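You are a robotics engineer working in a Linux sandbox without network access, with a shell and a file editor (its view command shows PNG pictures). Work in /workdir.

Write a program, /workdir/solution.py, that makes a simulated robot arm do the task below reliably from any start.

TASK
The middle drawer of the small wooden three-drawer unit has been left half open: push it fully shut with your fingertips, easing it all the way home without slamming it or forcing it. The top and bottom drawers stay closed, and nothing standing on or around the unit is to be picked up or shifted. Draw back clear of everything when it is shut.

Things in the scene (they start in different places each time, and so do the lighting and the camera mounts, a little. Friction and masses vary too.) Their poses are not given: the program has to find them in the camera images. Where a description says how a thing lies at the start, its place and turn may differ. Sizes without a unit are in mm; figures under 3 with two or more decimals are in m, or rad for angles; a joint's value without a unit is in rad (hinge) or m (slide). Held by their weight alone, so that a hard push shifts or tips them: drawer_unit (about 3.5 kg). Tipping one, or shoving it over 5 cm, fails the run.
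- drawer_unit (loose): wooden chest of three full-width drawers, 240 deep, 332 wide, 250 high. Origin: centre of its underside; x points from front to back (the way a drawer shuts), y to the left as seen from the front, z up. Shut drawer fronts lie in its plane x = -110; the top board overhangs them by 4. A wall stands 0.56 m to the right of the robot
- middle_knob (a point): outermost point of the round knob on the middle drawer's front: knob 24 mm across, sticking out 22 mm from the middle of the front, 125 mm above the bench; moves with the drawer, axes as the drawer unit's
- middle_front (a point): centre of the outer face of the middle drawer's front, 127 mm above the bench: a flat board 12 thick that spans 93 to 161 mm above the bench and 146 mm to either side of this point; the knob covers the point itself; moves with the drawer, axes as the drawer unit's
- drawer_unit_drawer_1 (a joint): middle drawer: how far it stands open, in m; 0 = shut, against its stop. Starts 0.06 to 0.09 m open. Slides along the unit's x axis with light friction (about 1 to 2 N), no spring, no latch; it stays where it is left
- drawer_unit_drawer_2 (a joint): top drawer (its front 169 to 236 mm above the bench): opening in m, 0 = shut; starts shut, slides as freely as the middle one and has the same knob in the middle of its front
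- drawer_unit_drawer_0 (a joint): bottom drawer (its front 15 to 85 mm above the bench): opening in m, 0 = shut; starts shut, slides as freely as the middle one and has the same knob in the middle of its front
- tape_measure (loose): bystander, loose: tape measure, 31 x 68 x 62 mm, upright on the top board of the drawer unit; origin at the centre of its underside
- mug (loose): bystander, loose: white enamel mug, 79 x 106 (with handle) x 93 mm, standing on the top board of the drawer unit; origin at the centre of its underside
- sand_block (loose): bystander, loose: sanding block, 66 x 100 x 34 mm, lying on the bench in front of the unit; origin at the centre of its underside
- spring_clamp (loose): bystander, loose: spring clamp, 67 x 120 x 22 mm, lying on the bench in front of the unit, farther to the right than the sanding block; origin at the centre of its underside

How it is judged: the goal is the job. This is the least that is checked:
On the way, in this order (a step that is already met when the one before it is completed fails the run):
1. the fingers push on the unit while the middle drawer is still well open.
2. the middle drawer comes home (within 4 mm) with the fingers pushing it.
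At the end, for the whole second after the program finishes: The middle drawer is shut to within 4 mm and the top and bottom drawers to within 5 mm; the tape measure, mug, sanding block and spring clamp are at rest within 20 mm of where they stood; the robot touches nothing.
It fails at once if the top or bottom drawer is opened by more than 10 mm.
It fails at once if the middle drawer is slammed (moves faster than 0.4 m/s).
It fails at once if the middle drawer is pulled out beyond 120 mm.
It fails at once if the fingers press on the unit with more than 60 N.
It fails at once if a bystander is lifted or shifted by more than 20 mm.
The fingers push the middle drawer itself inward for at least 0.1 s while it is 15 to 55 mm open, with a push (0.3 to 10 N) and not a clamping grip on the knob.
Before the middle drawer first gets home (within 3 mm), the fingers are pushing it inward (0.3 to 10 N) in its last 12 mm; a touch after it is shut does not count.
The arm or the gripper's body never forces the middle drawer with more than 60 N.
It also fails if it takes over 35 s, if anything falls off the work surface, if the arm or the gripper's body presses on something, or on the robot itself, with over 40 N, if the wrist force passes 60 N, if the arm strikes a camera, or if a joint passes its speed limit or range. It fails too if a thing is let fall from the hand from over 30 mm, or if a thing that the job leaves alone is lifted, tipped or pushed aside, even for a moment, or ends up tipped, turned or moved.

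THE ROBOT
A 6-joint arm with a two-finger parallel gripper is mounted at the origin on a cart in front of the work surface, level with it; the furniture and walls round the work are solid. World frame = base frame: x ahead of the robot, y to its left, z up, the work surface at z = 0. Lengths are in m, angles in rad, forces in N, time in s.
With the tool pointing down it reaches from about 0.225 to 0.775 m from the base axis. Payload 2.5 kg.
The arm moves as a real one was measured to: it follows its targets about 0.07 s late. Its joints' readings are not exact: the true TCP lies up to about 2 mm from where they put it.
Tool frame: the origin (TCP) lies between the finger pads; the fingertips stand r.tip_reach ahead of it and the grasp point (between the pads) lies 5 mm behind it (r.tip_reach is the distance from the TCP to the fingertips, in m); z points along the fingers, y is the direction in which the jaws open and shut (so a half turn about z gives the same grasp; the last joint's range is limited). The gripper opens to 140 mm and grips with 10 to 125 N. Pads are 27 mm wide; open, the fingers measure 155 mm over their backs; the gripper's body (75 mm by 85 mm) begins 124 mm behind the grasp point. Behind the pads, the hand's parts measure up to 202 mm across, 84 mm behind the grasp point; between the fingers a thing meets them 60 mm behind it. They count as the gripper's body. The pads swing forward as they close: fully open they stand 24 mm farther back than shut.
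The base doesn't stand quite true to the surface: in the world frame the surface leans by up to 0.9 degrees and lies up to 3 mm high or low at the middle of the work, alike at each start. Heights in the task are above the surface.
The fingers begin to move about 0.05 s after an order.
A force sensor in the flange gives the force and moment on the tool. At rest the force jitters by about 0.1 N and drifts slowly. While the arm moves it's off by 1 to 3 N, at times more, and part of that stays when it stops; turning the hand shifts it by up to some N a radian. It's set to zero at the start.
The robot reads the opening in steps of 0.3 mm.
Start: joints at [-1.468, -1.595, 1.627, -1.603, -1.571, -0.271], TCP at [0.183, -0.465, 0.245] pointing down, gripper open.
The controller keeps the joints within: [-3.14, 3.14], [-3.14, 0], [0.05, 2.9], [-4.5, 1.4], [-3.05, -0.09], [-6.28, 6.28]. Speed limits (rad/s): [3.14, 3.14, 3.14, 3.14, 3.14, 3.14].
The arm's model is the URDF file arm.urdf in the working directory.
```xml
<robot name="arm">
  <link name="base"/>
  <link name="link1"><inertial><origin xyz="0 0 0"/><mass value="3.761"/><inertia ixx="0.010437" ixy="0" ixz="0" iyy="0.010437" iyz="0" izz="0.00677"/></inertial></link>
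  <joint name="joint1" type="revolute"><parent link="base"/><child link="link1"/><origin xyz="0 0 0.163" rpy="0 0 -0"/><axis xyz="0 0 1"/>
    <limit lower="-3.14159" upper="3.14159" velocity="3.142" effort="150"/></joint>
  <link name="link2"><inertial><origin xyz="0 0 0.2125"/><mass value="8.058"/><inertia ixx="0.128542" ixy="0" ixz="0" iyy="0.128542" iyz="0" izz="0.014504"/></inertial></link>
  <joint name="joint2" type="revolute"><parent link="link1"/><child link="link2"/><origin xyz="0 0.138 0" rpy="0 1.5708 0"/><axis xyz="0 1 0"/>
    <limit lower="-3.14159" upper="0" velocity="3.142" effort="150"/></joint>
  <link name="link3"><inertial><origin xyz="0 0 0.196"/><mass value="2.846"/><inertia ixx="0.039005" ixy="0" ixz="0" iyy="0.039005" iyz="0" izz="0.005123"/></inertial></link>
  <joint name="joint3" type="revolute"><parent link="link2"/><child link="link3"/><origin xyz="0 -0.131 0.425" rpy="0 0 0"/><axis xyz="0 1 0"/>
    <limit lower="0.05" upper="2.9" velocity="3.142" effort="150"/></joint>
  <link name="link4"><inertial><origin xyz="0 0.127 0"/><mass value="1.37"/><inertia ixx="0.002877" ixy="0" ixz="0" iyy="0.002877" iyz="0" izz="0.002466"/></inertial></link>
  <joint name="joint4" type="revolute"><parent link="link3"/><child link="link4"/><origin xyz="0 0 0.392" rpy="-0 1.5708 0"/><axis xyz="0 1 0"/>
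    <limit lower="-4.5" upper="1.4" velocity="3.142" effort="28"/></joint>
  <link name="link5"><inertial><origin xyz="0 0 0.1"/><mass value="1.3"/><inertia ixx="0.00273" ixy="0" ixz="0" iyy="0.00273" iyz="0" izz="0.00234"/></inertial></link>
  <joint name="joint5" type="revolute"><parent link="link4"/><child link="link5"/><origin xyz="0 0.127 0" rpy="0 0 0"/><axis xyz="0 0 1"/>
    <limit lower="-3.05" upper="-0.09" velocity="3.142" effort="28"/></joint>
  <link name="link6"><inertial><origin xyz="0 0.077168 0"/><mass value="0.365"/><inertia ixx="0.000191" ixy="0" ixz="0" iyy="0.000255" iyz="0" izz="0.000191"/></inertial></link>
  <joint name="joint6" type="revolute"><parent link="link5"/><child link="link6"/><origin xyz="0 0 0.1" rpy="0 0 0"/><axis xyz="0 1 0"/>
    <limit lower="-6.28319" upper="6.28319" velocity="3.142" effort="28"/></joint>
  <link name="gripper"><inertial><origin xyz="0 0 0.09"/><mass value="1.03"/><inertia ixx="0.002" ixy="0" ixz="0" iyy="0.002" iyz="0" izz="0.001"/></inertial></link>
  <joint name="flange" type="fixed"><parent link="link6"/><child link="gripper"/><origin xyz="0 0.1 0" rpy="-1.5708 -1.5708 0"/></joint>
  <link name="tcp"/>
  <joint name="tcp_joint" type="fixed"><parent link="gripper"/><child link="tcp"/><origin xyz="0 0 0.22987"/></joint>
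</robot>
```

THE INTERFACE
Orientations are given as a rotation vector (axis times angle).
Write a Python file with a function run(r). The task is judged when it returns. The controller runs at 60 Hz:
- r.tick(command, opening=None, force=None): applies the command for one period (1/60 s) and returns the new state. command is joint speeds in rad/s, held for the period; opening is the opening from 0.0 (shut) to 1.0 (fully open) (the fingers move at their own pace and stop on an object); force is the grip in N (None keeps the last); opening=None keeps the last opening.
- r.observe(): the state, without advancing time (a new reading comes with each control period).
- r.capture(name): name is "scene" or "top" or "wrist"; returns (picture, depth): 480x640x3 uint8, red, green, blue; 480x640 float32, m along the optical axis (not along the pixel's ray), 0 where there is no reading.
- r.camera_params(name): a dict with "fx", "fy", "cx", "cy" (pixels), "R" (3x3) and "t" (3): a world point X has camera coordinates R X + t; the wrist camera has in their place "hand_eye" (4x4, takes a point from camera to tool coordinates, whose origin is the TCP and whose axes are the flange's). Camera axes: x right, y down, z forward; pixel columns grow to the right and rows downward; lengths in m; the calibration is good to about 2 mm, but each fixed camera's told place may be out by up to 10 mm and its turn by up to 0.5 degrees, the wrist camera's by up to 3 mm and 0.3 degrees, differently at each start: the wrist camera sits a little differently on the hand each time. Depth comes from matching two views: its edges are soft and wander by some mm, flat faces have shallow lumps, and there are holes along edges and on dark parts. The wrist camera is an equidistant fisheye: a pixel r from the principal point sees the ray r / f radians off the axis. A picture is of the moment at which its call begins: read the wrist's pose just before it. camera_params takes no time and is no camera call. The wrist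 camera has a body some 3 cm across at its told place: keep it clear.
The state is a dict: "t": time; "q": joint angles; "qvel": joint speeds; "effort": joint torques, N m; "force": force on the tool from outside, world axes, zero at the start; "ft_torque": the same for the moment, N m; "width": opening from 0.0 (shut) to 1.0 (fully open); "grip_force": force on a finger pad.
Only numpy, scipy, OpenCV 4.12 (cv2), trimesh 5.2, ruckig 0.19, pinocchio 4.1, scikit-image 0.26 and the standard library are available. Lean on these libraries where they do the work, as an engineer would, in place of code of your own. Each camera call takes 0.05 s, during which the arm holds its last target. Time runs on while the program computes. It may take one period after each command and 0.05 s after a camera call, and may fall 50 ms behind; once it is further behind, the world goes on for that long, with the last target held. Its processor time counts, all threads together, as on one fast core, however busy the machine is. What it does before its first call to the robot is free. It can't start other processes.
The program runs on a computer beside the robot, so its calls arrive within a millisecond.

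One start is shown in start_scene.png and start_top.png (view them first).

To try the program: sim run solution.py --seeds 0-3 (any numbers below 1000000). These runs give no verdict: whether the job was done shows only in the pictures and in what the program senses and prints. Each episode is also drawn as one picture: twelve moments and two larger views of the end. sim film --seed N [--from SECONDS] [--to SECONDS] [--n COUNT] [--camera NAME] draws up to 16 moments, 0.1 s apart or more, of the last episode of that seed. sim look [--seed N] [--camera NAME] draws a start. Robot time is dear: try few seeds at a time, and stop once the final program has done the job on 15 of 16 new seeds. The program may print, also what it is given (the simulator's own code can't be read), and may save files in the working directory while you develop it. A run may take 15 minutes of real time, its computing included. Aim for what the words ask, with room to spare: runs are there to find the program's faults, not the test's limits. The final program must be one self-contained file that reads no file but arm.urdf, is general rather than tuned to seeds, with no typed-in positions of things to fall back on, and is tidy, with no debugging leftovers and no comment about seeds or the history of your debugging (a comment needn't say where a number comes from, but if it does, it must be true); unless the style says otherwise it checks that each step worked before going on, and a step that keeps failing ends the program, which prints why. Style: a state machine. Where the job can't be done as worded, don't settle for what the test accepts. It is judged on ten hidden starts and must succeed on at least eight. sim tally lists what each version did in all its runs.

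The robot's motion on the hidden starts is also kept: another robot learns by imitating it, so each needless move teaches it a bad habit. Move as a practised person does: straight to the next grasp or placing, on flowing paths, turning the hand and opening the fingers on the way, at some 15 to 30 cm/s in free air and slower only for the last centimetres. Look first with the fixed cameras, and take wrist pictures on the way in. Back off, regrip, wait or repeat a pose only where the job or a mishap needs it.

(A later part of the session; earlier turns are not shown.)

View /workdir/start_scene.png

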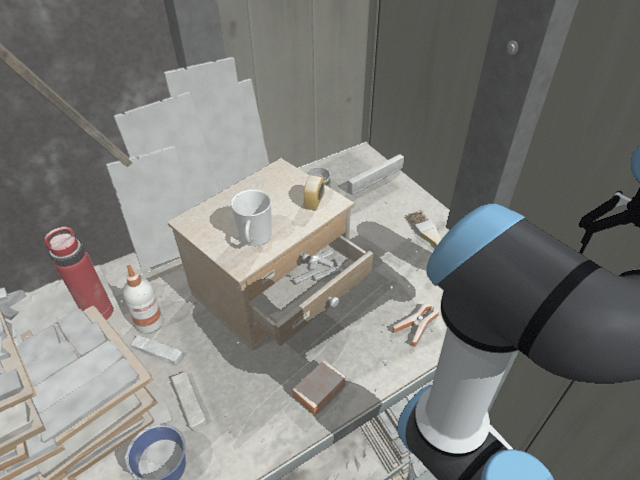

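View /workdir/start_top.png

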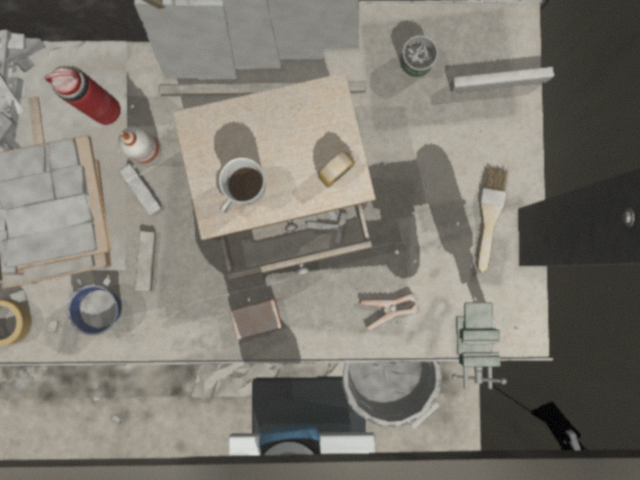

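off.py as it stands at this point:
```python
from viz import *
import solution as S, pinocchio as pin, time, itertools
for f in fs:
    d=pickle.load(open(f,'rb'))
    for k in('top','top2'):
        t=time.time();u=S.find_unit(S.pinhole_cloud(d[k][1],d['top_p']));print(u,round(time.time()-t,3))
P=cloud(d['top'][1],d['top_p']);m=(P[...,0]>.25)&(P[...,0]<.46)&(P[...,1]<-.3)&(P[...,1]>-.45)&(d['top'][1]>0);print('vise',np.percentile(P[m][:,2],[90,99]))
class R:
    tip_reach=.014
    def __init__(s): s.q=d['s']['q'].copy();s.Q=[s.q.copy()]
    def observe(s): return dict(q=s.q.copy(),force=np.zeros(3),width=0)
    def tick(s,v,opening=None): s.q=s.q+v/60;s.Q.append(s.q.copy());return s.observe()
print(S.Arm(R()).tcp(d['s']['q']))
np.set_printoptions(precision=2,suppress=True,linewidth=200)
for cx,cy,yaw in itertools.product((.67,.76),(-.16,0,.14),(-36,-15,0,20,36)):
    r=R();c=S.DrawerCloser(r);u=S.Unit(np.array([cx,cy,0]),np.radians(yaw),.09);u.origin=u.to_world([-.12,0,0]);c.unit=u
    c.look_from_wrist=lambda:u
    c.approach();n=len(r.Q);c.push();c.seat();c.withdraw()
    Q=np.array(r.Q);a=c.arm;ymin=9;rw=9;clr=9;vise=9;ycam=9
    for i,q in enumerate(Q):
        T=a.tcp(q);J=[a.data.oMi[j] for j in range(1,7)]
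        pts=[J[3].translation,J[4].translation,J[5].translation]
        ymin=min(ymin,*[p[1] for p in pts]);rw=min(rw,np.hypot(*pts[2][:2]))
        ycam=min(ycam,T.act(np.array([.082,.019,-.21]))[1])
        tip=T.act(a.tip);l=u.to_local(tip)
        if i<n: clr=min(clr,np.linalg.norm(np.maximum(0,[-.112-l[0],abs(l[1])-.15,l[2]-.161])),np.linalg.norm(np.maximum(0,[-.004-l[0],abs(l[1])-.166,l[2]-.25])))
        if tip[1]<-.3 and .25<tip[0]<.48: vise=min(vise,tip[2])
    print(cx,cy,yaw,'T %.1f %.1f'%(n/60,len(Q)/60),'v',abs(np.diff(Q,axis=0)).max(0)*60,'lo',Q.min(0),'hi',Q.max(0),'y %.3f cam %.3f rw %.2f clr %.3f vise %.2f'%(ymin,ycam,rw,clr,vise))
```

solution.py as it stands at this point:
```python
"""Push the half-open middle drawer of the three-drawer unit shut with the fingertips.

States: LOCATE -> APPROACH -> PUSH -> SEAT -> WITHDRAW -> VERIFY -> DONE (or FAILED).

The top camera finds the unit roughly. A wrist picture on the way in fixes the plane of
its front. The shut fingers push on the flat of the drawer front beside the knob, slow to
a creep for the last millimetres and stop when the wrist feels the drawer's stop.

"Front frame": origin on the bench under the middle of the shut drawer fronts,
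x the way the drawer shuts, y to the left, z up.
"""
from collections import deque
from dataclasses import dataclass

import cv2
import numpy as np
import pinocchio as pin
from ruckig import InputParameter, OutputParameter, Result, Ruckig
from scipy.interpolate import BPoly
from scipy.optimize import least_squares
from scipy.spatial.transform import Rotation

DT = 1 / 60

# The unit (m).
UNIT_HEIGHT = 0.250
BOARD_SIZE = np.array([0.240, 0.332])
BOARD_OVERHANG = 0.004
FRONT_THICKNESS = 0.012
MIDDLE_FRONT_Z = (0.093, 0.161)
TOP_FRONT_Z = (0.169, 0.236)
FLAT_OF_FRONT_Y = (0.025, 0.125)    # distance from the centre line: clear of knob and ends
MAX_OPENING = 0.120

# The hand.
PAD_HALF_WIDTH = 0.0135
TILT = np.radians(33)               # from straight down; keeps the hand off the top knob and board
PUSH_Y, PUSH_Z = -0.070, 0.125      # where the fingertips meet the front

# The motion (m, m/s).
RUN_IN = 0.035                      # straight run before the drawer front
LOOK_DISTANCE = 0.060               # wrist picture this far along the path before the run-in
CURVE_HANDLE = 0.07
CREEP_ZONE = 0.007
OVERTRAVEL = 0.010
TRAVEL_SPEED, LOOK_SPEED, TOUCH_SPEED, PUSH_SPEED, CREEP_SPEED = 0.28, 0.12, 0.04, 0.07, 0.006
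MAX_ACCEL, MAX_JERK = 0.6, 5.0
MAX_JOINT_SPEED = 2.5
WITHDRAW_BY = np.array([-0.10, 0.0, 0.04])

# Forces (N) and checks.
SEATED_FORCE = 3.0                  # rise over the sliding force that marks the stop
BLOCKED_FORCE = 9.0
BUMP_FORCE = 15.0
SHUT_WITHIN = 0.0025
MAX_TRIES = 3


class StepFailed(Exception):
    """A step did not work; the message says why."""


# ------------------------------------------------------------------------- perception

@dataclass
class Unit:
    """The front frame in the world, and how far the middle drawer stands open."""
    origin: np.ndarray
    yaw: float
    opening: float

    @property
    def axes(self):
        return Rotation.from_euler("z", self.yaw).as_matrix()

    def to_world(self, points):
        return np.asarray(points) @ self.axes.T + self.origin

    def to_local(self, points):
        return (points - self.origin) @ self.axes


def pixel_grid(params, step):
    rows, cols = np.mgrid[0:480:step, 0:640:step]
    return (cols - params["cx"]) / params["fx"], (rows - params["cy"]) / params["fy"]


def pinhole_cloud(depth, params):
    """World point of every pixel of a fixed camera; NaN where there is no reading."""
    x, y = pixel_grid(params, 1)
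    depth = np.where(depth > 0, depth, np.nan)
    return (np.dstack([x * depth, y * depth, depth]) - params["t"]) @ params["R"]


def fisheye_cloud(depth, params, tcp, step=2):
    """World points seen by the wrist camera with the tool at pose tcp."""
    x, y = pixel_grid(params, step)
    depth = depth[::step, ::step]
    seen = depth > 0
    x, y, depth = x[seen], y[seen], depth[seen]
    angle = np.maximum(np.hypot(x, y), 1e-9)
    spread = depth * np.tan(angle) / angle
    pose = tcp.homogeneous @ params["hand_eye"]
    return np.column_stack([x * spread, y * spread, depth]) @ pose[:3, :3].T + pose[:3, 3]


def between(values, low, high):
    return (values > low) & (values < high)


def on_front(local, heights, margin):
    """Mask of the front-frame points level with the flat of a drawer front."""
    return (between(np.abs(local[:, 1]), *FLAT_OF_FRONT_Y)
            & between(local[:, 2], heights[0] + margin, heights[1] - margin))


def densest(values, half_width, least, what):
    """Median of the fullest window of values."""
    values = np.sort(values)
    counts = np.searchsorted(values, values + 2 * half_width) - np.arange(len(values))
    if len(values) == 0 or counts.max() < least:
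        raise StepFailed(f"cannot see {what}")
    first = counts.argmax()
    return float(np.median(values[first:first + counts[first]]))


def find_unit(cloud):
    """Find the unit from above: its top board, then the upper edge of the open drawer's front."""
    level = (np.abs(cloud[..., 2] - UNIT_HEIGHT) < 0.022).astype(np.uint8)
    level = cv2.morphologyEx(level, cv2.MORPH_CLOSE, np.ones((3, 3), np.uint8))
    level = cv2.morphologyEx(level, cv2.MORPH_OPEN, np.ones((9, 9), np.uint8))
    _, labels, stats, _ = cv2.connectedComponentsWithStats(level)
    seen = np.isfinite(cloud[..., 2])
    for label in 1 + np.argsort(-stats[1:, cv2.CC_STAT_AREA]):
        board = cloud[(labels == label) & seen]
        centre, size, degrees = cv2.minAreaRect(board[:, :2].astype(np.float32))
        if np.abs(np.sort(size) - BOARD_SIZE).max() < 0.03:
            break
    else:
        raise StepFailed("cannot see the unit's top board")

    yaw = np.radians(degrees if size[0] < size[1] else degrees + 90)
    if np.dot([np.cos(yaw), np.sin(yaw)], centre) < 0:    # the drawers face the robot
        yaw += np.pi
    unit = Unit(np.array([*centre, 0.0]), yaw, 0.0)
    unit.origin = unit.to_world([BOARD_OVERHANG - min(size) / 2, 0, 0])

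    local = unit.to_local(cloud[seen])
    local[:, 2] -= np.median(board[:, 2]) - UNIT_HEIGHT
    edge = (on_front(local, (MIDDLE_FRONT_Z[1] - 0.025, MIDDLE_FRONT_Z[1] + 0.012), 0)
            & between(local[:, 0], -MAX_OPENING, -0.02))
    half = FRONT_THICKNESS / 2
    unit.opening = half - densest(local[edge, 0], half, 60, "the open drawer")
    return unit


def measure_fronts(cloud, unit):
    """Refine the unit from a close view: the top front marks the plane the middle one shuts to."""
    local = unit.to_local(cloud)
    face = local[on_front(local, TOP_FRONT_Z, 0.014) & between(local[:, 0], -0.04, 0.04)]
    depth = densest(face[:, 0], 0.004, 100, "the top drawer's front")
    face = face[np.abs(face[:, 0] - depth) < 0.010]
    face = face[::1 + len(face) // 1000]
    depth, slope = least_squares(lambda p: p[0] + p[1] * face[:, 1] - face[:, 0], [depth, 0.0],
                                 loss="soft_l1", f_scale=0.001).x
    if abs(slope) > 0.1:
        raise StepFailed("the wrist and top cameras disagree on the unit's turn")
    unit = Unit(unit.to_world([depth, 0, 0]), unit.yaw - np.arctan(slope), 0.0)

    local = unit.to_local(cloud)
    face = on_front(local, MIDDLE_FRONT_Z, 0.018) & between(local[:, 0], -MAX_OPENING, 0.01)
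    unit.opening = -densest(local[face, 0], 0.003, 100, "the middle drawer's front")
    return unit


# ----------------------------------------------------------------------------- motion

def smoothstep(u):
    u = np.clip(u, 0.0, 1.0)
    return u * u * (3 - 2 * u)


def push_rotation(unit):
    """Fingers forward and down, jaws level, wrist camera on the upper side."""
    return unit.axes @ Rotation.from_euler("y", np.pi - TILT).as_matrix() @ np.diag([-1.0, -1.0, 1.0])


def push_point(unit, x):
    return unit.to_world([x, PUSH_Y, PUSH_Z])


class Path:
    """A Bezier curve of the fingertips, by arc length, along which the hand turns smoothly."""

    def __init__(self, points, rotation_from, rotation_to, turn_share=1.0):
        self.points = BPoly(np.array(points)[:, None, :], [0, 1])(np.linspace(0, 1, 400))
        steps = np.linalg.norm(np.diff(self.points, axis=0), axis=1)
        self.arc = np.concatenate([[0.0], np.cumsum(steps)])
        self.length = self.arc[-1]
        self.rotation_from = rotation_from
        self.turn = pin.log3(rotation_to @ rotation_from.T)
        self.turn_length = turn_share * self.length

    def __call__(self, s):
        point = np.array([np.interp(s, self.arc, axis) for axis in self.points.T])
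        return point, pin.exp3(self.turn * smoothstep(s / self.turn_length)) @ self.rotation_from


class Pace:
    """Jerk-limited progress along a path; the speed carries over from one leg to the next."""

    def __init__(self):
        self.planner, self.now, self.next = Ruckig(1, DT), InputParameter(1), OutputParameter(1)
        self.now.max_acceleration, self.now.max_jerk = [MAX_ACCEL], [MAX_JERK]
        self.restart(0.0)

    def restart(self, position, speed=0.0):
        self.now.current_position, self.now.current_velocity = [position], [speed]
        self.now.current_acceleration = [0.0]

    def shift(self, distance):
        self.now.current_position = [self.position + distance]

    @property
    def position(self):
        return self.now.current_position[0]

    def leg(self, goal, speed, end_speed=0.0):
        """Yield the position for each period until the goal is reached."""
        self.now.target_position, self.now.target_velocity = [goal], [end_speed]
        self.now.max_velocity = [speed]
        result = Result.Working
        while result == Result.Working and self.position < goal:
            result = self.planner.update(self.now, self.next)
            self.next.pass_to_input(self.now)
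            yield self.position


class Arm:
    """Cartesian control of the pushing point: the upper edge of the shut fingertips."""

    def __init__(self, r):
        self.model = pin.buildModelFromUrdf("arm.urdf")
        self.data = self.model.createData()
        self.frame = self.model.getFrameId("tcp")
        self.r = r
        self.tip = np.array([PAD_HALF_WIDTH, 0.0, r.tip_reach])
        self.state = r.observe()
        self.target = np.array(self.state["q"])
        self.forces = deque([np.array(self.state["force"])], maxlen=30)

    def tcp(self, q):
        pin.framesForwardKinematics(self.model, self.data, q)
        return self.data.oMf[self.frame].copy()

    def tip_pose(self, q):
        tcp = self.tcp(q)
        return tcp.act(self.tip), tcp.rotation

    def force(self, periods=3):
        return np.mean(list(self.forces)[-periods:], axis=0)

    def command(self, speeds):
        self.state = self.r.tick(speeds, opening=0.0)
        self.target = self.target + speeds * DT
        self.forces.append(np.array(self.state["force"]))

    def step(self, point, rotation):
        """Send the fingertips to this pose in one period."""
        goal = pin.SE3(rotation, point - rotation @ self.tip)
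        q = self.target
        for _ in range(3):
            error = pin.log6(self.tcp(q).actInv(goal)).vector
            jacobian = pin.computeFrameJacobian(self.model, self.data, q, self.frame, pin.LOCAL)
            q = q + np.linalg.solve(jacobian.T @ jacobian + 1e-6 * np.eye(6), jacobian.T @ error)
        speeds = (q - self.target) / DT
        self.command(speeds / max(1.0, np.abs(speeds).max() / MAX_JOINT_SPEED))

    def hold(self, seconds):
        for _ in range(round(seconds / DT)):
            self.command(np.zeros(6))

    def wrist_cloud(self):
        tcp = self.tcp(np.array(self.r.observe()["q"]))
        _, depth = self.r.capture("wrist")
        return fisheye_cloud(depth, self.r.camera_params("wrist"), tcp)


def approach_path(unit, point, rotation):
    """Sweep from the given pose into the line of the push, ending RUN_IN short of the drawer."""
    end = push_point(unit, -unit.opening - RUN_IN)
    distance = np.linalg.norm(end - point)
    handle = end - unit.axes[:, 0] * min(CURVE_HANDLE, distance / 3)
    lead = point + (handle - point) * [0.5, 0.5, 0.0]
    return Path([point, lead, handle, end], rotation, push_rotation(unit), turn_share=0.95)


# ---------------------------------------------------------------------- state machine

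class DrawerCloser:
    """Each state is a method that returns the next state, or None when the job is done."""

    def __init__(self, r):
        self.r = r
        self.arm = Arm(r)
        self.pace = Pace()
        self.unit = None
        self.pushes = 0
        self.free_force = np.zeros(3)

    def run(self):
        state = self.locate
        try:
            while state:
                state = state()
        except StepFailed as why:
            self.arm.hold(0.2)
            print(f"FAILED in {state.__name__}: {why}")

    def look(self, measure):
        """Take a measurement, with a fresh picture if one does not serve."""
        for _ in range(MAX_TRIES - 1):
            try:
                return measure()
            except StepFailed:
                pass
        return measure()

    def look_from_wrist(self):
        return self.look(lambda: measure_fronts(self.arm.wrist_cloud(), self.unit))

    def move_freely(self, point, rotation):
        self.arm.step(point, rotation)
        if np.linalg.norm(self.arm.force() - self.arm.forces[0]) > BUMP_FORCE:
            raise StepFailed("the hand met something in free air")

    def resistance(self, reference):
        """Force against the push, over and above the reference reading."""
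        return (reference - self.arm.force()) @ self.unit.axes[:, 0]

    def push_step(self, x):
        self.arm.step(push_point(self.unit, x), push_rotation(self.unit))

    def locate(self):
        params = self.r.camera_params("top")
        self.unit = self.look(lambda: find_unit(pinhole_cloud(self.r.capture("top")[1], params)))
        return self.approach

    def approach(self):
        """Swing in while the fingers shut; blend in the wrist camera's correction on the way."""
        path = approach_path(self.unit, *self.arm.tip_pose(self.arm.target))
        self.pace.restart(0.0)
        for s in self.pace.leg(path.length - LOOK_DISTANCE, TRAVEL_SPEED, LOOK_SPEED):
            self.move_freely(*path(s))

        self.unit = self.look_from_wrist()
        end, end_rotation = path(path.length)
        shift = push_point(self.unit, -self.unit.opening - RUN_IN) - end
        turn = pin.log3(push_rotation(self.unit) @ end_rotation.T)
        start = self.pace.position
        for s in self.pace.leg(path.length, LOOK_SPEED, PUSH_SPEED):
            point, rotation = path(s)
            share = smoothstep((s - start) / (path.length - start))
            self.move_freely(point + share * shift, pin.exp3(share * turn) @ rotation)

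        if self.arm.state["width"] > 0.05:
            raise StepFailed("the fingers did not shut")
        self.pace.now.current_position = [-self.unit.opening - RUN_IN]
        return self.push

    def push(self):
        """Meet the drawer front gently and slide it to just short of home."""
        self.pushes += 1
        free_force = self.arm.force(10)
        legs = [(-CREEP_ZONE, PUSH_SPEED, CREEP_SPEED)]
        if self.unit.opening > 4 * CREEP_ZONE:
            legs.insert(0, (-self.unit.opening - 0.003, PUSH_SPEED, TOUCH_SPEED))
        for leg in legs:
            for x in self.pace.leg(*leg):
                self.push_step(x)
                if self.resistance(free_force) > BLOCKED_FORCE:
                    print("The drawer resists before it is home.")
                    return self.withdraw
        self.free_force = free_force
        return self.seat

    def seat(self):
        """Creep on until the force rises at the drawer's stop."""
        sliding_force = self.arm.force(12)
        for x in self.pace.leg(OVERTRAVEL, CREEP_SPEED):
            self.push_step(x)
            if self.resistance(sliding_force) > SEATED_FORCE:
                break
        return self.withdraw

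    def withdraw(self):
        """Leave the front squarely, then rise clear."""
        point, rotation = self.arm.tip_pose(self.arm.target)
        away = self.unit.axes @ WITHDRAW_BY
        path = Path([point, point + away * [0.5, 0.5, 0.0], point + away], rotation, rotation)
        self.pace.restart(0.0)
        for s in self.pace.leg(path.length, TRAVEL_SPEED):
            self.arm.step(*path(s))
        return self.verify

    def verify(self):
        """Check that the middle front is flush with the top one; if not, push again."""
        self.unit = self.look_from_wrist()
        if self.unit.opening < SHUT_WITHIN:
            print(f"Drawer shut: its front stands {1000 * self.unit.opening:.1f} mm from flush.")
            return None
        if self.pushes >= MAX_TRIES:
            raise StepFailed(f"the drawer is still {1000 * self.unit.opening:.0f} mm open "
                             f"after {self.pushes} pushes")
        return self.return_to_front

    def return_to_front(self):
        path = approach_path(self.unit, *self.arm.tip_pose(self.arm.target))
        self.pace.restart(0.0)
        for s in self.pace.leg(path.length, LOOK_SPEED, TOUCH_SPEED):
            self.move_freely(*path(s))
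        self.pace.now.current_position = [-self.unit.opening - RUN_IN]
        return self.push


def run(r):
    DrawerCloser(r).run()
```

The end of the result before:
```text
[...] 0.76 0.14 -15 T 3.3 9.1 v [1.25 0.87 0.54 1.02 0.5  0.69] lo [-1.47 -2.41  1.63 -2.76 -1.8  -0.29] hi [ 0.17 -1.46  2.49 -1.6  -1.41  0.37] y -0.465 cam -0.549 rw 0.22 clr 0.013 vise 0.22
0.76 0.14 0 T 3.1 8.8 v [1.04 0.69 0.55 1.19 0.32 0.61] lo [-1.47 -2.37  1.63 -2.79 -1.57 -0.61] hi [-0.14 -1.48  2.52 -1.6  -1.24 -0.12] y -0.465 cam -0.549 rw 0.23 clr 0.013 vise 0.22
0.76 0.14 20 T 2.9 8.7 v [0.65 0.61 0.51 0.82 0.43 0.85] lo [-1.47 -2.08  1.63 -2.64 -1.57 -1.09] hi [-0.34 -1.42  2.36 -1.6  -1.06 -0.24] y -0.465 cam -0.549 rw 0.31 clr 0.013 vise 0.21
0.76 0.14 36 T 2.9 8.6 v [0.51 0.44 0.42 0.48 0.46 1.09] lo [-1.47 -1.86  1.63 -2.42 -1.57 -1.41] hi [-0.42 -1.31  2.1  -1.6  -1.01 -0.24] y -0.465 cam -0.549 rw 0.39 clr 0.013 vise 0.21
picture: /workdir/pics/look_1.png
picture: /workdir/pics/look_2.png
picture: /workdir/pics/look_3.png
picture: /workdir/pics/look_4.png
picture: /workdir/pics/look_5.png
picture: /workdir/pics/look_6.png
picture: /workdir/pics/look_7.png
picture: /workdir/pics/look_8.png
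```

```bash
cd /workdir; python3 -c "
import cv2,numpy as np
I=[cv2.resize(cv2.imread(f'pics/look_{i}.png'),(480,360)) for i in range(1,9)]
cv2.imwrite('a.png',np.vstack([np.hstack(I[:4]),np.hstack(I[4:])]))"
```

View /workdir/a.png

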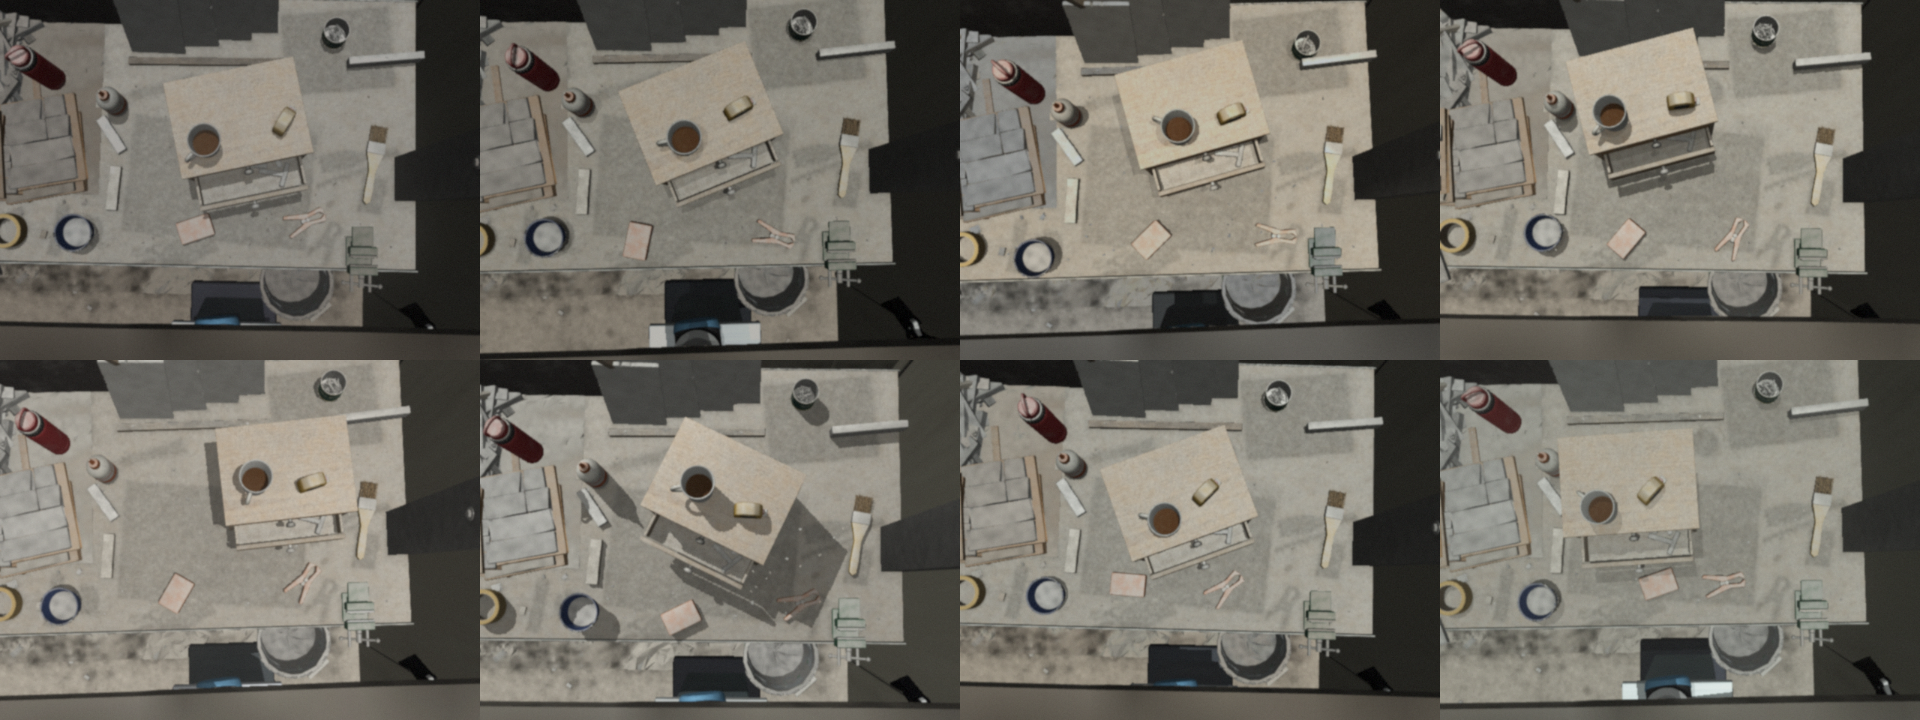

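```bash
cd /workdir; cat > solution.py <<'E'
"""Push the half-open middle drawer of the three-drawer unit shut with the fingertips.

States: LOCATE -> APPROACH -> PUSH -> SEAT -> WITHDRAW -> VERIFY; a drawer found still open
leads through RETURN back to PUSH, and a step that keeps failing ends the program.

The top camera finds the unit roughly and a wrist picture on the way in corrects that. The
shut fingers push on the flat of the drawer front beside the knob. A second wrist picture
gives the travel that is left; the hand creeps the last millimetres and stops as soon as the
wrist feels the drawer's stop.

"Front frame": origin on the bench under the middle of the shut drawer fronts,
x the way the drawer shuts, y to the left, z up.
"""
from collections import deque
from dataclasses import dataclass

import cv2
import numpy as np
import pinocchio as pin
from ruckig import InputParameter, OutputParameter, Result, Ruckig
from scipy.interpolate import BPoly
from scipy.optimize import least_squares

DT = 1 / 60

# The unit (m).
UNIT_HEIGHT = 0.250
BOARD_SIZE = np.array([0.240, 0.332])
BOARD_OVERHANG = 0.004
FRONT_THICKNESS = 0.012
MIDDLE_FRONT_Z = (0.093, 0.161)
TOP_FRONT_Z = (0.169, 0.236)
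FLAT_OF_FRONT_Y = (0.025, 0.125)    # distance from the centre line: clear of knob and ends
MAX_OPENING = 0.120

# The hand.
PAD_HALF_WIDTH = 0.0135
TILT = np.radians(33)               # from straight down; keeps the hand off the top knob and board
PUSH_Y, PUSH_Z = -0.070, 0.125      # where the fingertips meet the front

# The motion (m, m/s).
RUN_IN = 0.030                      # straight run before the drawer front
LOOK_AHEAD = 0.050                  # first wrist picture this far before the run-in
GAUGE_AT = 0.030                    # second wrist picture at this opening
CURVE_HANDLE = 0.07
CREEP_ZONE = 0.005
OVERTRAVEL = 0.006
WITHDRAW_BY = np.array([-0.09, 0.0, 0.04])
TRAVEL_SPEED, LOOK_SPEED, PUSH_SPEED, CREEP_SPEED = 0.28, 0.12, 0.05, 0.006
MAX_ACCEL, MAX_JERK = 0.6, 5.0
MAX_JOINT_SPEED = 2.5

# Forces (N) and checks.
SEATED_FORCE = 2.5                  # rise over the sliding force that marks the stop
BLOCKED_FORCE = 9.0
BUMP_FORCE = 15.0
SHUT_WITHIN = 0.003
MAX_TRIES = 3


class StepFailed(Exception):
    """A step did not work; the message says why."""


# ------------------------------------------------------------------------- perception

@dataclass
class Unit:
    """The front frame in the world, and how far the middle drawer stands open."""
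    origin: np.ndarray
    yaw: float
    opening: float

    @property
    def axes(self):
        return pin.rpy.rpyToMatrix(0.0, 0.0, self.yaw)

    def to_world(self, points):
        return np.asarray(points) @ self.axes.T + self.origin

    def to_local(self, points):
        return (points - self.origin) @ self.axes


def pixel_grid(params, step):
    rows, cols = np.mgrid[0:480:step, 0:640:step]
    return (cols - params["cx"]) / params["fx"], (rows - params["cy"]) / params["fy"]


def pinhole_cloud(depth, params):
    """World point of every pixel of a fixed camera; NaN where there is no reading."""
    x, y = pixel_grid(params, 1)
    depth = np.where(depth > 0, depth, np.nan)
    return (np.dstack([x * depth, y * depth, depth]) - params["t"]) @ params["R"]


def fisheye_cloud(depth, params, tcp, step=2):
    """World points seen by the wrist camera with the tool at pose tcp."""
    x, y = pixel_grid(params, step)
    depth = depth[::step, ::step]
    seen = depth > 0
    x, y, depth = x[seen], y[seen], depth[seen]
    angle = np.maximum(np.hypot(x, y), 1e-9)
    spread = depth * np.tan(angle) / angle
    pose = tcp.homogeneous @ params["hand_eye"]
    return np.column_stack([x * spread, y * spread, depth]) @ pose[:3, :3].T + pose[:3, 3]


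def between(values, low, high):
    return (values > low) & (values < high)


def flat_of_front(local, heights, depths):
    """The front-frame points in these ranges of z and x, leaving out the knob and the ends."""
    return local[between(np.abs(local[:, 1]), *FLAT_OF_FRONT_Y)
                 & between(local[:, 2], *heights) & between(local[:, 0], *depths)]


def densest(values, width, least, what):
    """Median of the fullest window of values."""
    values = np.sort(values)
    counts = np.searchsorted(values, values + width) - np.arange(len(values))
    if len(values) == 0 or counts.max() < least:
        raise StepFailed(f"cannot see {what}")
    first = counts.argmax()
    return float(np.median(values[first:first + counts[first]]))


def find_unit(cloud):
    """Find the unit from above: its top board, then the upper edge of the open drawer's front."""
    level = (np.abs(cloud[..., 2] - UNIT_HEIGHT) < 0.025).astype(np.uint8)
    level = cv2.morphologyEx(level, cv2.MORPH_CLOSE, np.ones((3, 3), np.uint8))
    level = cv2.morphologyEx(level, cv2.MORPH_OPEN, np.ones((9, 9), np.uint8))
    _, labels, stats, _ = cv2.connectedComponentsWithStats(level)
    seen = np.isfinite(cloud[..., 2])
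    for label in 1 + np.argsort(-stats[1:, cv2.CC_STAT_AREA]):
        board = cloud[(labels == label) & seen]
        centre, size, degrees = cv2.minAreaRect(board[:, :2].astype(np.float32))
        if np.abs(np.sort(size) - BOARD_SIZE).max() < 0.03:
            break
    else:
        raise StepFailed("cannot see the unit's top board")

    angle = np.radians(degrees if size[0] < size[1] else degrees + 90)
    inward = np.array([np.cos(angle), np.sin(angle)])
    inward *= np.sign(inward @ centre)      # the drawers face the robot
    front = centre + inward * (BOARD_OVERHANG - min(size) / 2)
    unit = Unit(np.array([*front, 0.0]), np.arctan2(inward[1], inward[0]), 0.0)

    rim = MIDDLE_FRONT_Z[1] + np.median(board[:, 2]) - UNIT_HEIGHT
    edge = flat_of_front(unit.to_local(cloud[seen]), (rim - 0.025, rim + 0.012), (-MAX_OPENING, -0.02))
    unit.opening = FRONT_THICKNESS / 2 - densest(edge[:, 0], FRONT_THICKNESS, 60, "the open drawer")
    return unit


def fit_front(local, heights, depths, what):
    """Fit x = depth + slope * y to a drawer front; return (depth, slope)."""
    face = flat_of_front(local, (heights[0] + 0.016, heights[1] - 0.016), depths)
    depth = densest(face[:, 0], 0.008, 100, what)
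    face = face[np.abs(face[:, 0] - depth) < 0.010]
    face = face[::1 + len(face) // 1000]
    depth, slope = least_squares(lambda p: p[0] + p[1] * face[:, 1] - face[:, 0], [depth, 0.0],
                                 loss="soft_l1", f_scale=0.001).x
    if abs(slope) > 0.1:
        raise StepFailed(f"{what} is not turned as the unit is")
    return depth, slope


def align_to_drawer(cloud, unit):
    """Shift and turn the unit so that it agrees with a close view of the open drawer's front."""
    depth, slope = fit_front(unit.to_local(cloud), MIDDLE_FRONT_Z,
                             (-unit.opening - 0.035, -unit.opening + 0.035), "the middle drawer's front")
    aligned = Unit(unit.to_world([depth, 0, 0]), unit.yaw - np.arctan(slope), unit.opening)
    aligned.origin = aligned.to_world([unit.opening, 0, 0])
    return aligned


def measure_opening(cloud, unit):
    """How far the middle front stands out from the shut top front, in one close view."""
    local = unit.to_local(cloud)
    top, _ = fit_front(local, TOP_FRONT_Z, (-0.025, 0.025), "the top drawer's front")
    middle, _ = fit_front(local, MIDDLE_FRONT_Z, (top - MAX_OPENING, top + 0.01),
                          "the middle drawer's front")
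    return top - middle


# ----------------------------------------------------------------------------- motion

def smoothstep(u):
    u = np.clip(u, 0.0, 1.0)
    return u * u * (3 - 2 * u)


def push_pose(unit, x):
    """Hand pose (x, y, z, heading, tilt) with the fingertips at depth x on the line of the push."""
    return np.array([*unit.to_world([x, PUSH_Y, PUSH_Z]), unit.yaw, TILT])


class Path:
    """Hand poses by arc length along a Bezier curve through two inner control points.

    The hand turns throughout but tilts late, which keeps the wrist away from the arm's base.
    """

    def __init__(self, start, controls, end):
        corners = np.array([start[:3], *controls, end[:3]])
        self.points = BPoly(corners[:, None, :], [0, 1])(np.linspace(0, 1, 400))
        steps = np.linalg.norm(np.diff(self.points, axis=0), axis=1)
        self.arc = np.concatenate([[0.0], np.cumsum(steps)])
        self.length = self.arc[-1]
        self.start, self.end = start, end

    def __call__(self, s):
        point = [np.interp(s, self.arc, axis) for axis in self.points.T]
        u = s / self.length
        shares = smoothstep(np.array([u, u * u]))
        return np.array([*point, *(self.start[3:] + shares * (self.end[3:] - self.start[3:]))])


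def approach_path(unit, start):
    """Sweep into the line of the push, ending RUN_IN short of the drawer's front."""
    end = push_pose(unit, -unit.opening - RUN_IN)
    handle = unit.to_local(end[:3])
    handle[0] -= min(CURVE_HANDLE, np.linalg.norm(end[:3] - start[:3]) / 3)
    here = unit.to_local(start[:3])
    lead = [here[0] + 0.8 * (handle[0] - here[0]), (here[1] + handle[1]) / 2, here[2]]
    return Path(start, unit.to_world([lead, handle]), end)


class Pace:
    """Jerk-limited progress along a path; the speed carries over from one leg to the next."""

    def __init__(self):
        self.planner, self.now, self.next = Ruckig(1, DT), InputParameter(1), OutputParameter(1)
        self.now.max_acceleration, self.now.max_jerk = [MAX_ACCEL], [MAX_JERK]

    @property
    def position(self):
        return self.now.current_position[0]

    def continue_from(self, position):
        self.now.current_position = [position]

    def start_from_rest(self):
        self.now.current_position = self.now.current_velocity = self.now.current_acceleration = [0.0]

    def leg(self, goal, speed, end_speed=0.0):
        """Yield the position for each period until the goal is reached."""
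        self.now.target_position, self.now.target_velocity = [goal], [end_speed]
        self.now.max_velocity = [speed]
        result = Result.Working
        while result == Result.Working and self.position < goal:
            result = self.planner.update(self.now, self.next)
            self.next.pass_to_input(self.now)
            yield self.position


class Arm:
    """Cartesian control of the pushing point: the upper edge of the shut fingertips.

    A hand pose is (x, y, z, heading, tilt): the jaws stay level, the wrist camera is on the
    side the heading points to, and the fingers tilt from straight down toward that side.
    """

    def __init__(self, r):
        self.model = pin.buildModelFromUrdf("arm.urdf")
        self.data = self.model.createData()
        self.frame = self.model.getFrameId("tcp")
        self.r = r
        self.tip = np.array([PAD_HALF_WIDTH, 0.0, r.tip_reach])
        self.state = r.observe()
        self.target = np.array(self.state["q"])
        self.forces = deque([np.array(self.state["force"])], maxlen=30)

    def tcp(self, q):
        pin.framesForwardKinematics(self.model, self.data, q)
        return self.data.oMf[self.frame].copy()

    def target_pose(self):
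        tcp = self.tcp(self.target)
        _, pitch, heading = pin.rpy.matrixToRpy(tcp.rotation)
        return np.array([*tcp.act(self.tip), heading, -pitch])

    def force(self, periods=3):
        return np.mean(list(self.forces)[-periods:], axis=0)

    def command(self, speeds):
        self.state = self.r.tick(speeds, opening=0.0)
        self.target = self.target + speeds * DT
        self.forces.append(np.array(self.state["force"]))

    def step(self, pose):
        """Send the hand to this pose in one period."""
        rotation = pin.rpy.rpyToMatrix(np.pi, -pose[4], pose[3])
        goal = pin.SE3(rotation, pose[:3] - rotation @ self.tip)
        q = self.target
        for _ in range(3):
            error = pin.log6(self.tcp(q).actInv(goal)).vector
            jacobian = pin.computeFrameJacobian(self.model, self.data, q, self.frame, pin.LOCAL)
            q = q + np.linalg.solve(jacobian.T @ jacobian + 1e-6 * np.eye(6), jacobian.T @ error)
        speeds = (q - self.target) / DT
        self.command(speeds / max(1.0, np.abs(speeds).max() / MAX_JOINT_SPEED))

    def stop(self):
        self.command(np.zeros(6))

    def wrist_view(self):
        """The wrist camera's points, and where the fingertips were at that moment."""
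        tcp = self.tcp(np.array(self.r.observe()["q"]))
        _, depth = self.r.capture("wrist")
        return fisheye_cloud(depth, self.r.camera_params("wrist"), tcp), tcp.act(self.tip)


# ---------------------------------------------------------------------- state machine

def retried(measure):
    """Take a measurement, with a fresh picture whenever one does not serve."""
    for _ in range(MAX_TRIES - 1):
        try:
            return measure()
        except StepFailed:
            continue
    return measure()


class DrawerCloser:
    """Each state is a method that returns the next state, or None when the job is done."""

    def __init__(self, r):
        self.r = r
        self.arm = Arm(r)
        self.pace = Pace()
        self.unit = None
        self.home = 0.0     # depth of the fingertips in the front frame when the drawer is shut
        self.pushes = 0

    def run(self):
        state = self.locate
        try:
            while state:
                state = state()
        except StepFailed as why:
            self.arm.stop()
            print(f"FAILED in {state.__name__}: {why}")

    def move_freely(self, pose):
        self.arm.step(pose)
        if np.linalg.norm(self.arm.force() - self.arm.forces[0]) > BUMP_FORCE:
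            raise StepFailed("the hand met something in free air")

    def push_until(self, goal, speed, end_speed, reference, limit):
        """Advance along the line of the push; True if the force rose by limit on the way."""
        for x in self.pace.leg(goal, speed, end_speed):
            self.arm.step(push_pose(self.unit, x))
            if (reference - self.arm.force()) @ self.unit.axes[:, 0] > limit:
                return True
        return False

    def gauge(self):
        """The drawer's opening, and the depth of the fingertips at the same moment."""
        cloud, tip = self.arm.wrist_view()
        return measure_opening(cloud, self.unit), self.unit.to_local(tip)[0]

    def locate(self):
        params = self.r.camera_params("top")
        self.unit = retried(lambda: find_unit(pinhole_cloud(self.r.capture("top")[1], params)))
        return self.approach

    def approach(self):
        """Swing in while the fingers shut; blend in the wrist camera's correction on the way."""
        path = approach_path(self.unit, self.arm.target_pose())
        self.pace.start_from_rest()
        for s in self.pace.leg(path.length - LOOK_AHEAD, TRAVEL_SPEED, LOOK_SPEED):
            self.move_freely(path(s))
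        if self.arm.state["width"] > 0.05:
            raise StepFailed("the fingers did not shut")

        self.unit = retried(lambda: align_to_drawer(self.arm.wrist_view()[0], self.unit))
        correction = push_pose(self.unit, -self.unit.opening - RUN_IN) - path.end
        looked_at = self.pace.position
        for s in self.pace.leg(path.length, LOOK_SPEED, PUSH_SPEED):
            share = smoothstep((s - looked_at) / (path.length - looked_at))
            self.move_freely(path(s) + share * correction)
        self.pace.continue_from(self.pace.position - path.length - self.unit.opening - RUN_IN)
        return self.push

    def push(self):
        """Meet the drawer's front and slide it to just short of home."""
        self.pushes += 1
        free_force = self.arm.force(6)
        if self.unit.opening > GAUGE_AT + 0.015:
            if self.push_until(self.home - GAUGE_AT, PUSH_SPEED, PUSH_SPEED, free_force, BLOCKED_FORCE):
                return self.withdraw
            opening, depth = retried(self.gauge)
            if opening > self.unit.opening - 0.005:
                print("The drawer has not moved with the fingers.")
                return self.withdraw
            self.home = depth + opening
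        if self.push_until(self.home - CREEP_ZONE, PUSH_SPEED, CREEP_SPEED, free_force, BLOCKED_FORCE):
            return self.withdraw
        return self.seat

    def seat(self):
        """Creep on until the force rises at the drawer's stop."""
        self.push_until(self.home + OVERTRAVEL, CREEP_SPEED, 0.0, self.arm.force(6), SEATED_FORCE)
        return self.withdraw

    def withdraw(self):
        """Leave the front squarely, then rise clear."""
        start = self.arm.target_pose()
        away = self.unit.axes @ WITHDRAW_BY
        end = start + [*away, 0.0, 0.0]
        path = Path(start, [start[:3] + away * [0.3, 0.3, 0.0], start[:3] + away * [0.7, 0.7, 0.3]], end)
        self.pace.start_from_rest()
        for s in self.pace.leg(path.length, TRAVEL_SPEED):
            self.arm.step(path(s))
        return self.verify

    def verify(self):
        """Check that the middle front is flush with the top one."""
        self.unit.opening, _ = retried(self.gauge)
        millimetres = 1000 * self.unit.opening
        if self.unit.opening < SHUT_WITHIN:
            print(f"Drawer shut: its front measures {millimetres:.1f} mm from flush.")
            return None
        if self.pushes >= MAX_TRIES:
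            raise StepFailed(f"the drawer is still {millimetres:.0f} mm open after {self.pushes} pushes")
        print(f"The drawer is still {millimetres:.0f} mm open: pushing again.")
        return self.return_to_front

    def return_to_front(self):
        path = approach_path(self.unit, self.arm.target_pose())
        self.pace.start_from_rest()
        for s in self.pace.leg(path.length, LOOK_SPEED, PUSH_SPEED):
            self.move_freely(path(s))
        self.pace.continue_from(self.pace.position - path.length - self.unit.opening - RUN_IN)
        return self.push


def run(r):
    DrawerCloser(r).run()
E
python3 - <<'E'
s=open('off.py').read()
s=s.replace("c.look_from_wrist=lambda:u","S.align_to_drawer=lambda a,b:b;c.arm.wrist_view=lambda:(0,0);c.gauge=lambda:(.03,-.03)").replace("(.67,.76)","(.655,.76)")
open('off.py','w').write(s)
E
python3 off.py | tail -30
cat > tail.py <<'E'

import pickle, os
class Log:
    def __init__(s,r): s.r=r;s.tip_reach=r.tip_reach;s.T=[];s.C=[];s.c=None
    def observe(s): return s.r.observe()
    def camera_params(s,n): return s.r.camera_params(n)
    def capture(s,n):
        st=s.r.observe();o=s.r.capture(n);s.C.append((n,st,o,s.r.camera_params(n),s.c.unit and vars(s.c.unit).copy()));return o
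    def tick(s,v,**k):
        st=s.r.tick(v,**k);s.T.append((st,v,s.c.arm.target+v*DT));return st
def run(r):
    L=Log(r);c=DrawerCloser(L);L.c=c
    try: c.run()
    finally:
        t=r.observe()['t']
        L.capture('scene');L.capture('top')
        fn='data/r%03d.pkl'%len(os.listdir('data'))+str(os.getpid())
        print(fn,'t',t,c.unit,'home',c.home,'pushes',c.pushes)
        pickle.dump(dict(T=L.T,C=L.C,unit=vars(c.unit),home=c.home),open(fn,'wb'))
E
cat solution.py tail.py > dbg.py
```

```text
0.655 -0.16 -36 T 2.5 7.8 v [1.06 0.7  0.73 1.22 0.34 0.72] lo [-1.47 -2.35  1.63 -2.77 -1.71 -0.27] hi [-0.37 -1.59  2.57 -1.6  -1.53  0.21] y -0.465 cam -0.549 rw 0.23 clr 0.008 vise 9.00
0.655 -0.16 -15 T 2.2 7.4 v [0.39 0.85 0.96 0.82 0.76 0.79] lo [-1.47 -2.34  1.63 -2.7  -1.57 -0.84] hi [-0.79 -1.59  2.58 -1.6  -1.15 -0.25] y -0.465 cam -0.549 rw 0.23 clr 0.008 vise 0.20
0.655 -0.16 0 T 2.0 7.2 v [0.48 0.64 0.96 0.77 0.97 1.41] lo [-1.47 -2.04  1.63 -2.53 -1.57 -1.25] hi [-0.92 -1.59  2.42 -1.6  -1.03 -0.25] y -0.465 cam -0.549 rw 0.31 clr 0.008 vise 0.17
0.655 -0.16 20 T 1.9 7.2 v [0.5  0.33 0.68 0.69 1.04 1.94] lo [-1.47 -1.7   1.63 -2.24 -1.57 -1.62] hi [-0.98 -1.45  2.07 -1.6  -0.99 -0.25] y -0.465 cam -0.549 rw 0.44 clr 0.008 vise 0.12
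0.655 -0.16 36 T 2.0 7.2 v [0.51 0.48 0.31 0.55 0.97 2.1 ] lo [-1.47 -1.6   1.63 -1.98 -1.57 -1.86] hi [-0.96 -1.27  1.76 -1.6  -0.99 -0.25] y -0.479 cam -0.549 rw 0.50 clr 0.008 vise 0.13
0.655 0 -36 T 3.1 8.3 v [1.63 0.78 0.5  1.14 0.73 1.23] lo [-1.47 -2.38  1.63 -2.67 -2.01 -0.27] hi [ 0.26 -1.59  2.45 -1.54 -1.56  0.81] y -0.465 cam -0.549 rw 0.22 clr 0.008 vise 9.00
0.655 0 -15 T 2.7 7.9 v [0.71 0.87 0.68 0.87 0.33 0.51] lo [-1.47 -2.55  1.63 -2.75 -1.57 -0.48] hi [-0.37 -1.59  2.64 -1.6  -1.37 -0.09] y -0.465 cam -0.549 rw 0.19 clr 0.008 vise 9.00
0.655 0 0 T 2.5 7.7 v [0.5  0.89 0.76 0.93 0.76 0.86] lo [-1.47 -2.43  1.63 -2.66 -1.57 -1.02] hi [-0.6  -1.59  2.59 -1.6  -1.09 -0.24] y -0.465 cam -0.549 rw 0.21 clr 0.008 vise 0.21
0.655 0 20 T 2.3 7.5 v [0.5  0.54 0.68 0.78 0.89 1.38] lo [-1.47 -1.97  1.63 -2.43 -1.57 -1.46] hi [-0.74 -1.59  2.35 -1.6  -1.   -0.24] y -0.465 cam -0.549 rw 0.33 clr 0.008 vise 0.20
0.655 0 36 T 2.3 7.5 v [0.5  0.3  0.45 0.6  0.86 1.61] lo [-1.47 -1.75  1.63 -2.19 -1.57 -1.71] hi [-0.77 -1.47  2.05 -1.6  -0.99 -0.24] y -0.465 cam -0.549 rw 0.43 clr 0.008 vise 0.19
0.655 0.14 -36 T 3.5 8.7 v [1.71 0.9  0.51 0.79 0.6  1.38] lo [-1.47 -2.4   1.63 -2.51 -2.11 -0.27] hi [ 0.63 -1.55  2.3  -1.45 -1.56  1.21] y -0.465 cam -0.549 rw 0.22 clr 0.008 vise 9.00
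0.655 0.14 -15 T 3.1 8.3 v [1.45 0.66 0.48 1.31 0.55 0.97] lo [-1.47 -2.46  1.63 -2.75 -1.83 -0.29] hi [ 0.23 -1.59  2.55 -1.55 -1.53  0.43] y -0.465 cam -0.549 rw 0.21 clr 0.008 vise 9.00
0.655 0.14 0 T 2.9 8.1 v [0.67 0.86 0.6  0.86 0.38 0.47] lo [-1.47 -2.52  1.63 -2.76 -1.57 -0.58] hi [-0.19 -1.59  2.63 -1.59 -1.31 -0.16] y -0.465 cam -0.549 rw 0.19 clr 0.008 vise 0.22
0.655 0.14 20 T 2.7 7.9 v [0.48 0.74 0.61 0.83 0.71 0.91] lo [-1.47 -2.21  1.63 -2.6  -1.57 -1.19] hi [-0.44 -1.59  2.5  -1.6  -1.05 -0.23] y -0.465 cam -0.549 rw 0.26 clr 0.008 vise 0.21
0.655 0.14 36 T 2.7 7.9 v [0.5  0.47 0.45 0.69 0.73 1.18] lo [-1.47 -1.91  1.63 -2.39 -1.57 -1.5 ] hi [-0.52 -1.56  2.26 -1.6  -1.   -0.24] y -0.465 cam -0.549 rw 0.37 clr 0.008 vise 0.21
0.76 -0.16 -36 T 2.7 7.9 v [0.86 0.54 0.57 1.31 0.34 0.49] lo [-1.47 -2.    1.63 -2.77 -1.77 -0.27] hi [-0.26 -1.46  2.38 -1.6  -1.57  0.32] y -0.465 cam -0.549 rw 0.32 clr 0.008 vise 0.21
0.76 -0.16 -15 T 2.4 7.6 v [0.51 0.65 0.84 1.17 0.46 0.41] lo [-1.47 -1.96  1.63 -2.75 -1.57 -0.5 ] hi [-0.62 -1.47  2.43 -1.6  -1.3  -0.2 ] y -0.465 cam -0.549 rw 0.32 clr 0.008 vise 0.20
0.76 -0.16 0 T 2.3 7.5 v [0.53 0.56 0.8  0.96 0.78 0.89] lo [-1.47 -1.8   1.63 -2.61 -1.57 -0.93] hi [-0.74 -1.41  2.28 -1.6  -1.1  -0.22] y -0.465 cam -0.549 rw 0.38 clr 0.008 vise 0.17
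0.76 -0.16 20 T 2.3 7.5 v [0.54 0.35 0.44 0.66 0.9  1.35] lo [-1.47 -1.6   1.63 -2.31 -1.57 -1.39] hi [-0.82 -1.25  1.92 -1.6  -1.   -0.23] y -0.465 cam -0.549 rw 0.50 clr 0.008 vise 0.16
0.76 -0.16 36 T 2.4 7.6 v [0.54 0.54 0.23 0.46 0.84 1.54] lo [-1.47 -1.59  1.45 -2.01 -1.57 -1.68] hi [-0.83 -1.08  1.64 -1.6  -0.99 -0.23] y -0.481 cam -0.549 rw 0.50 clr 0.008 vise 0.18
0.76 0 -36 T 3.2 8.4 v [1.08 0.66 0.42 1.   0.54 0.72] lo [-1.47 -2.1   1.63 -2.67 -1.98 -0.27] hi [ 0.19 -1.44  2.3  -1.58 -1.57  0.74] y -0.465 cam -0.549 rw 0.31 clr 0.008 vise 0.22
0.76 0 -15 T 2.9 8.1 v [0.66 0.65 0.61 1.22 0.12 0.32] lo [-1.47 -2.1   1.63 -2.79 -1.57 -0.27] hi [-0.28 -1.52  2.48 -1.6  -1.49 -0.01] y -0.465 cam -0.549 rw 0.28 clr 0.008 vise 0.21
0.76 0 0 T 2.7 7.9 v [0.52 0.67 0.7  0.95 0.52 0.5 ] lo [-1.47 -2.01  1.63 -2.73 -1.57 -0.66] hi [-0.46 -1.5   2.45 -1.6  -1.23 -0.2 ] y -0.465 cam -0.549 rw 0.31 clr 0.008 vise 0.21
0.76 0 20 T 2.6 7.8 v [0.53 0.49 0.53 0.63 0.76 0.98] lo [-1.47 -1.76  1.63 -2.5  -1.57 -1.18] hi [-0.6  -1.39  2.19 -1.6  -1.04 -0.22] y -0.465 cam -0.549 rw 0.41 clr 0.008 vise 0.20
0.76 0 36 T 2.6 7.8 v [0.54 0.39 0.26 0.47 0.76 1.23] lo [-1.47 -1.63  1.63 -2.24 -1.57 -1.51] hi [-0.64 -1.24  1.87 -1.6  -1.   -0.23] y -0.465 cam -0.549 rw 0.48 clr 0.008 vise 0.19
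0.76 0.14 -36 T 3.6 8.8 v [1.18 0.75 0.45 0.7  0.5  0.87] lo [-1.47 -2.17  1.63 -2.52 -2.08 -0.27] hi [ 0.5  -1.34  2.2  -1.54 -1.57  1.06] y -0.465 cam -0.549 rw 0.29 clr 0.008 vise 9.00
0.76 0.14 -15 T 3.3 8.5 v [0.91 0.56 0.39 1.16 0.34 0.47] lo [-1.47 -2.12  1.63 -2.76 -1.8  -0.27] hi [ 0.16 -1.46  2.4  -1.59 -1.56  0.36] y -0.465 cam -0.549 rw 0.29 clr 0.008 vise 0.22
0.76 0.14 0 T 3.1 8.3 v [0.58 0.65 0.55 1.12 0.21 0.26] lo [-1.47 -2.08  1.63 -2.79 -1.57 -0.35] hi [-0.15 -1.49  2.46 -1.6  -1.41 -0.12] y -0.465 cam -0.549 rw 0.29 clr 0.008 vise 0.22
0.76 0.14 20 T 2.9 8.1 v [0.54 0.59 0.52 0.77 0.58 0.66] lo [-1.47 -1.89  1.63 -2.64 -1.57 -0.92] hi [-0.34 -1.43  2.33 -1.6  -1.12 -0.21] y -0.465 cam -0.549 rw 0.36 clr 0.008 vise 0.22
0.76 0.14 36 T 2.9 8.1 v [0.54 0.42 0.31 0.48 0.66 0.93] lo [-1.47 -1.74  1.63 -2.41 -1.57 -1.29] hi [-0.42 -1.31  2.07 -1.6  -1.02 -0.22] y -0.465 cam -0.549 rw 0.43 clr 0.008 vise 0.21
```

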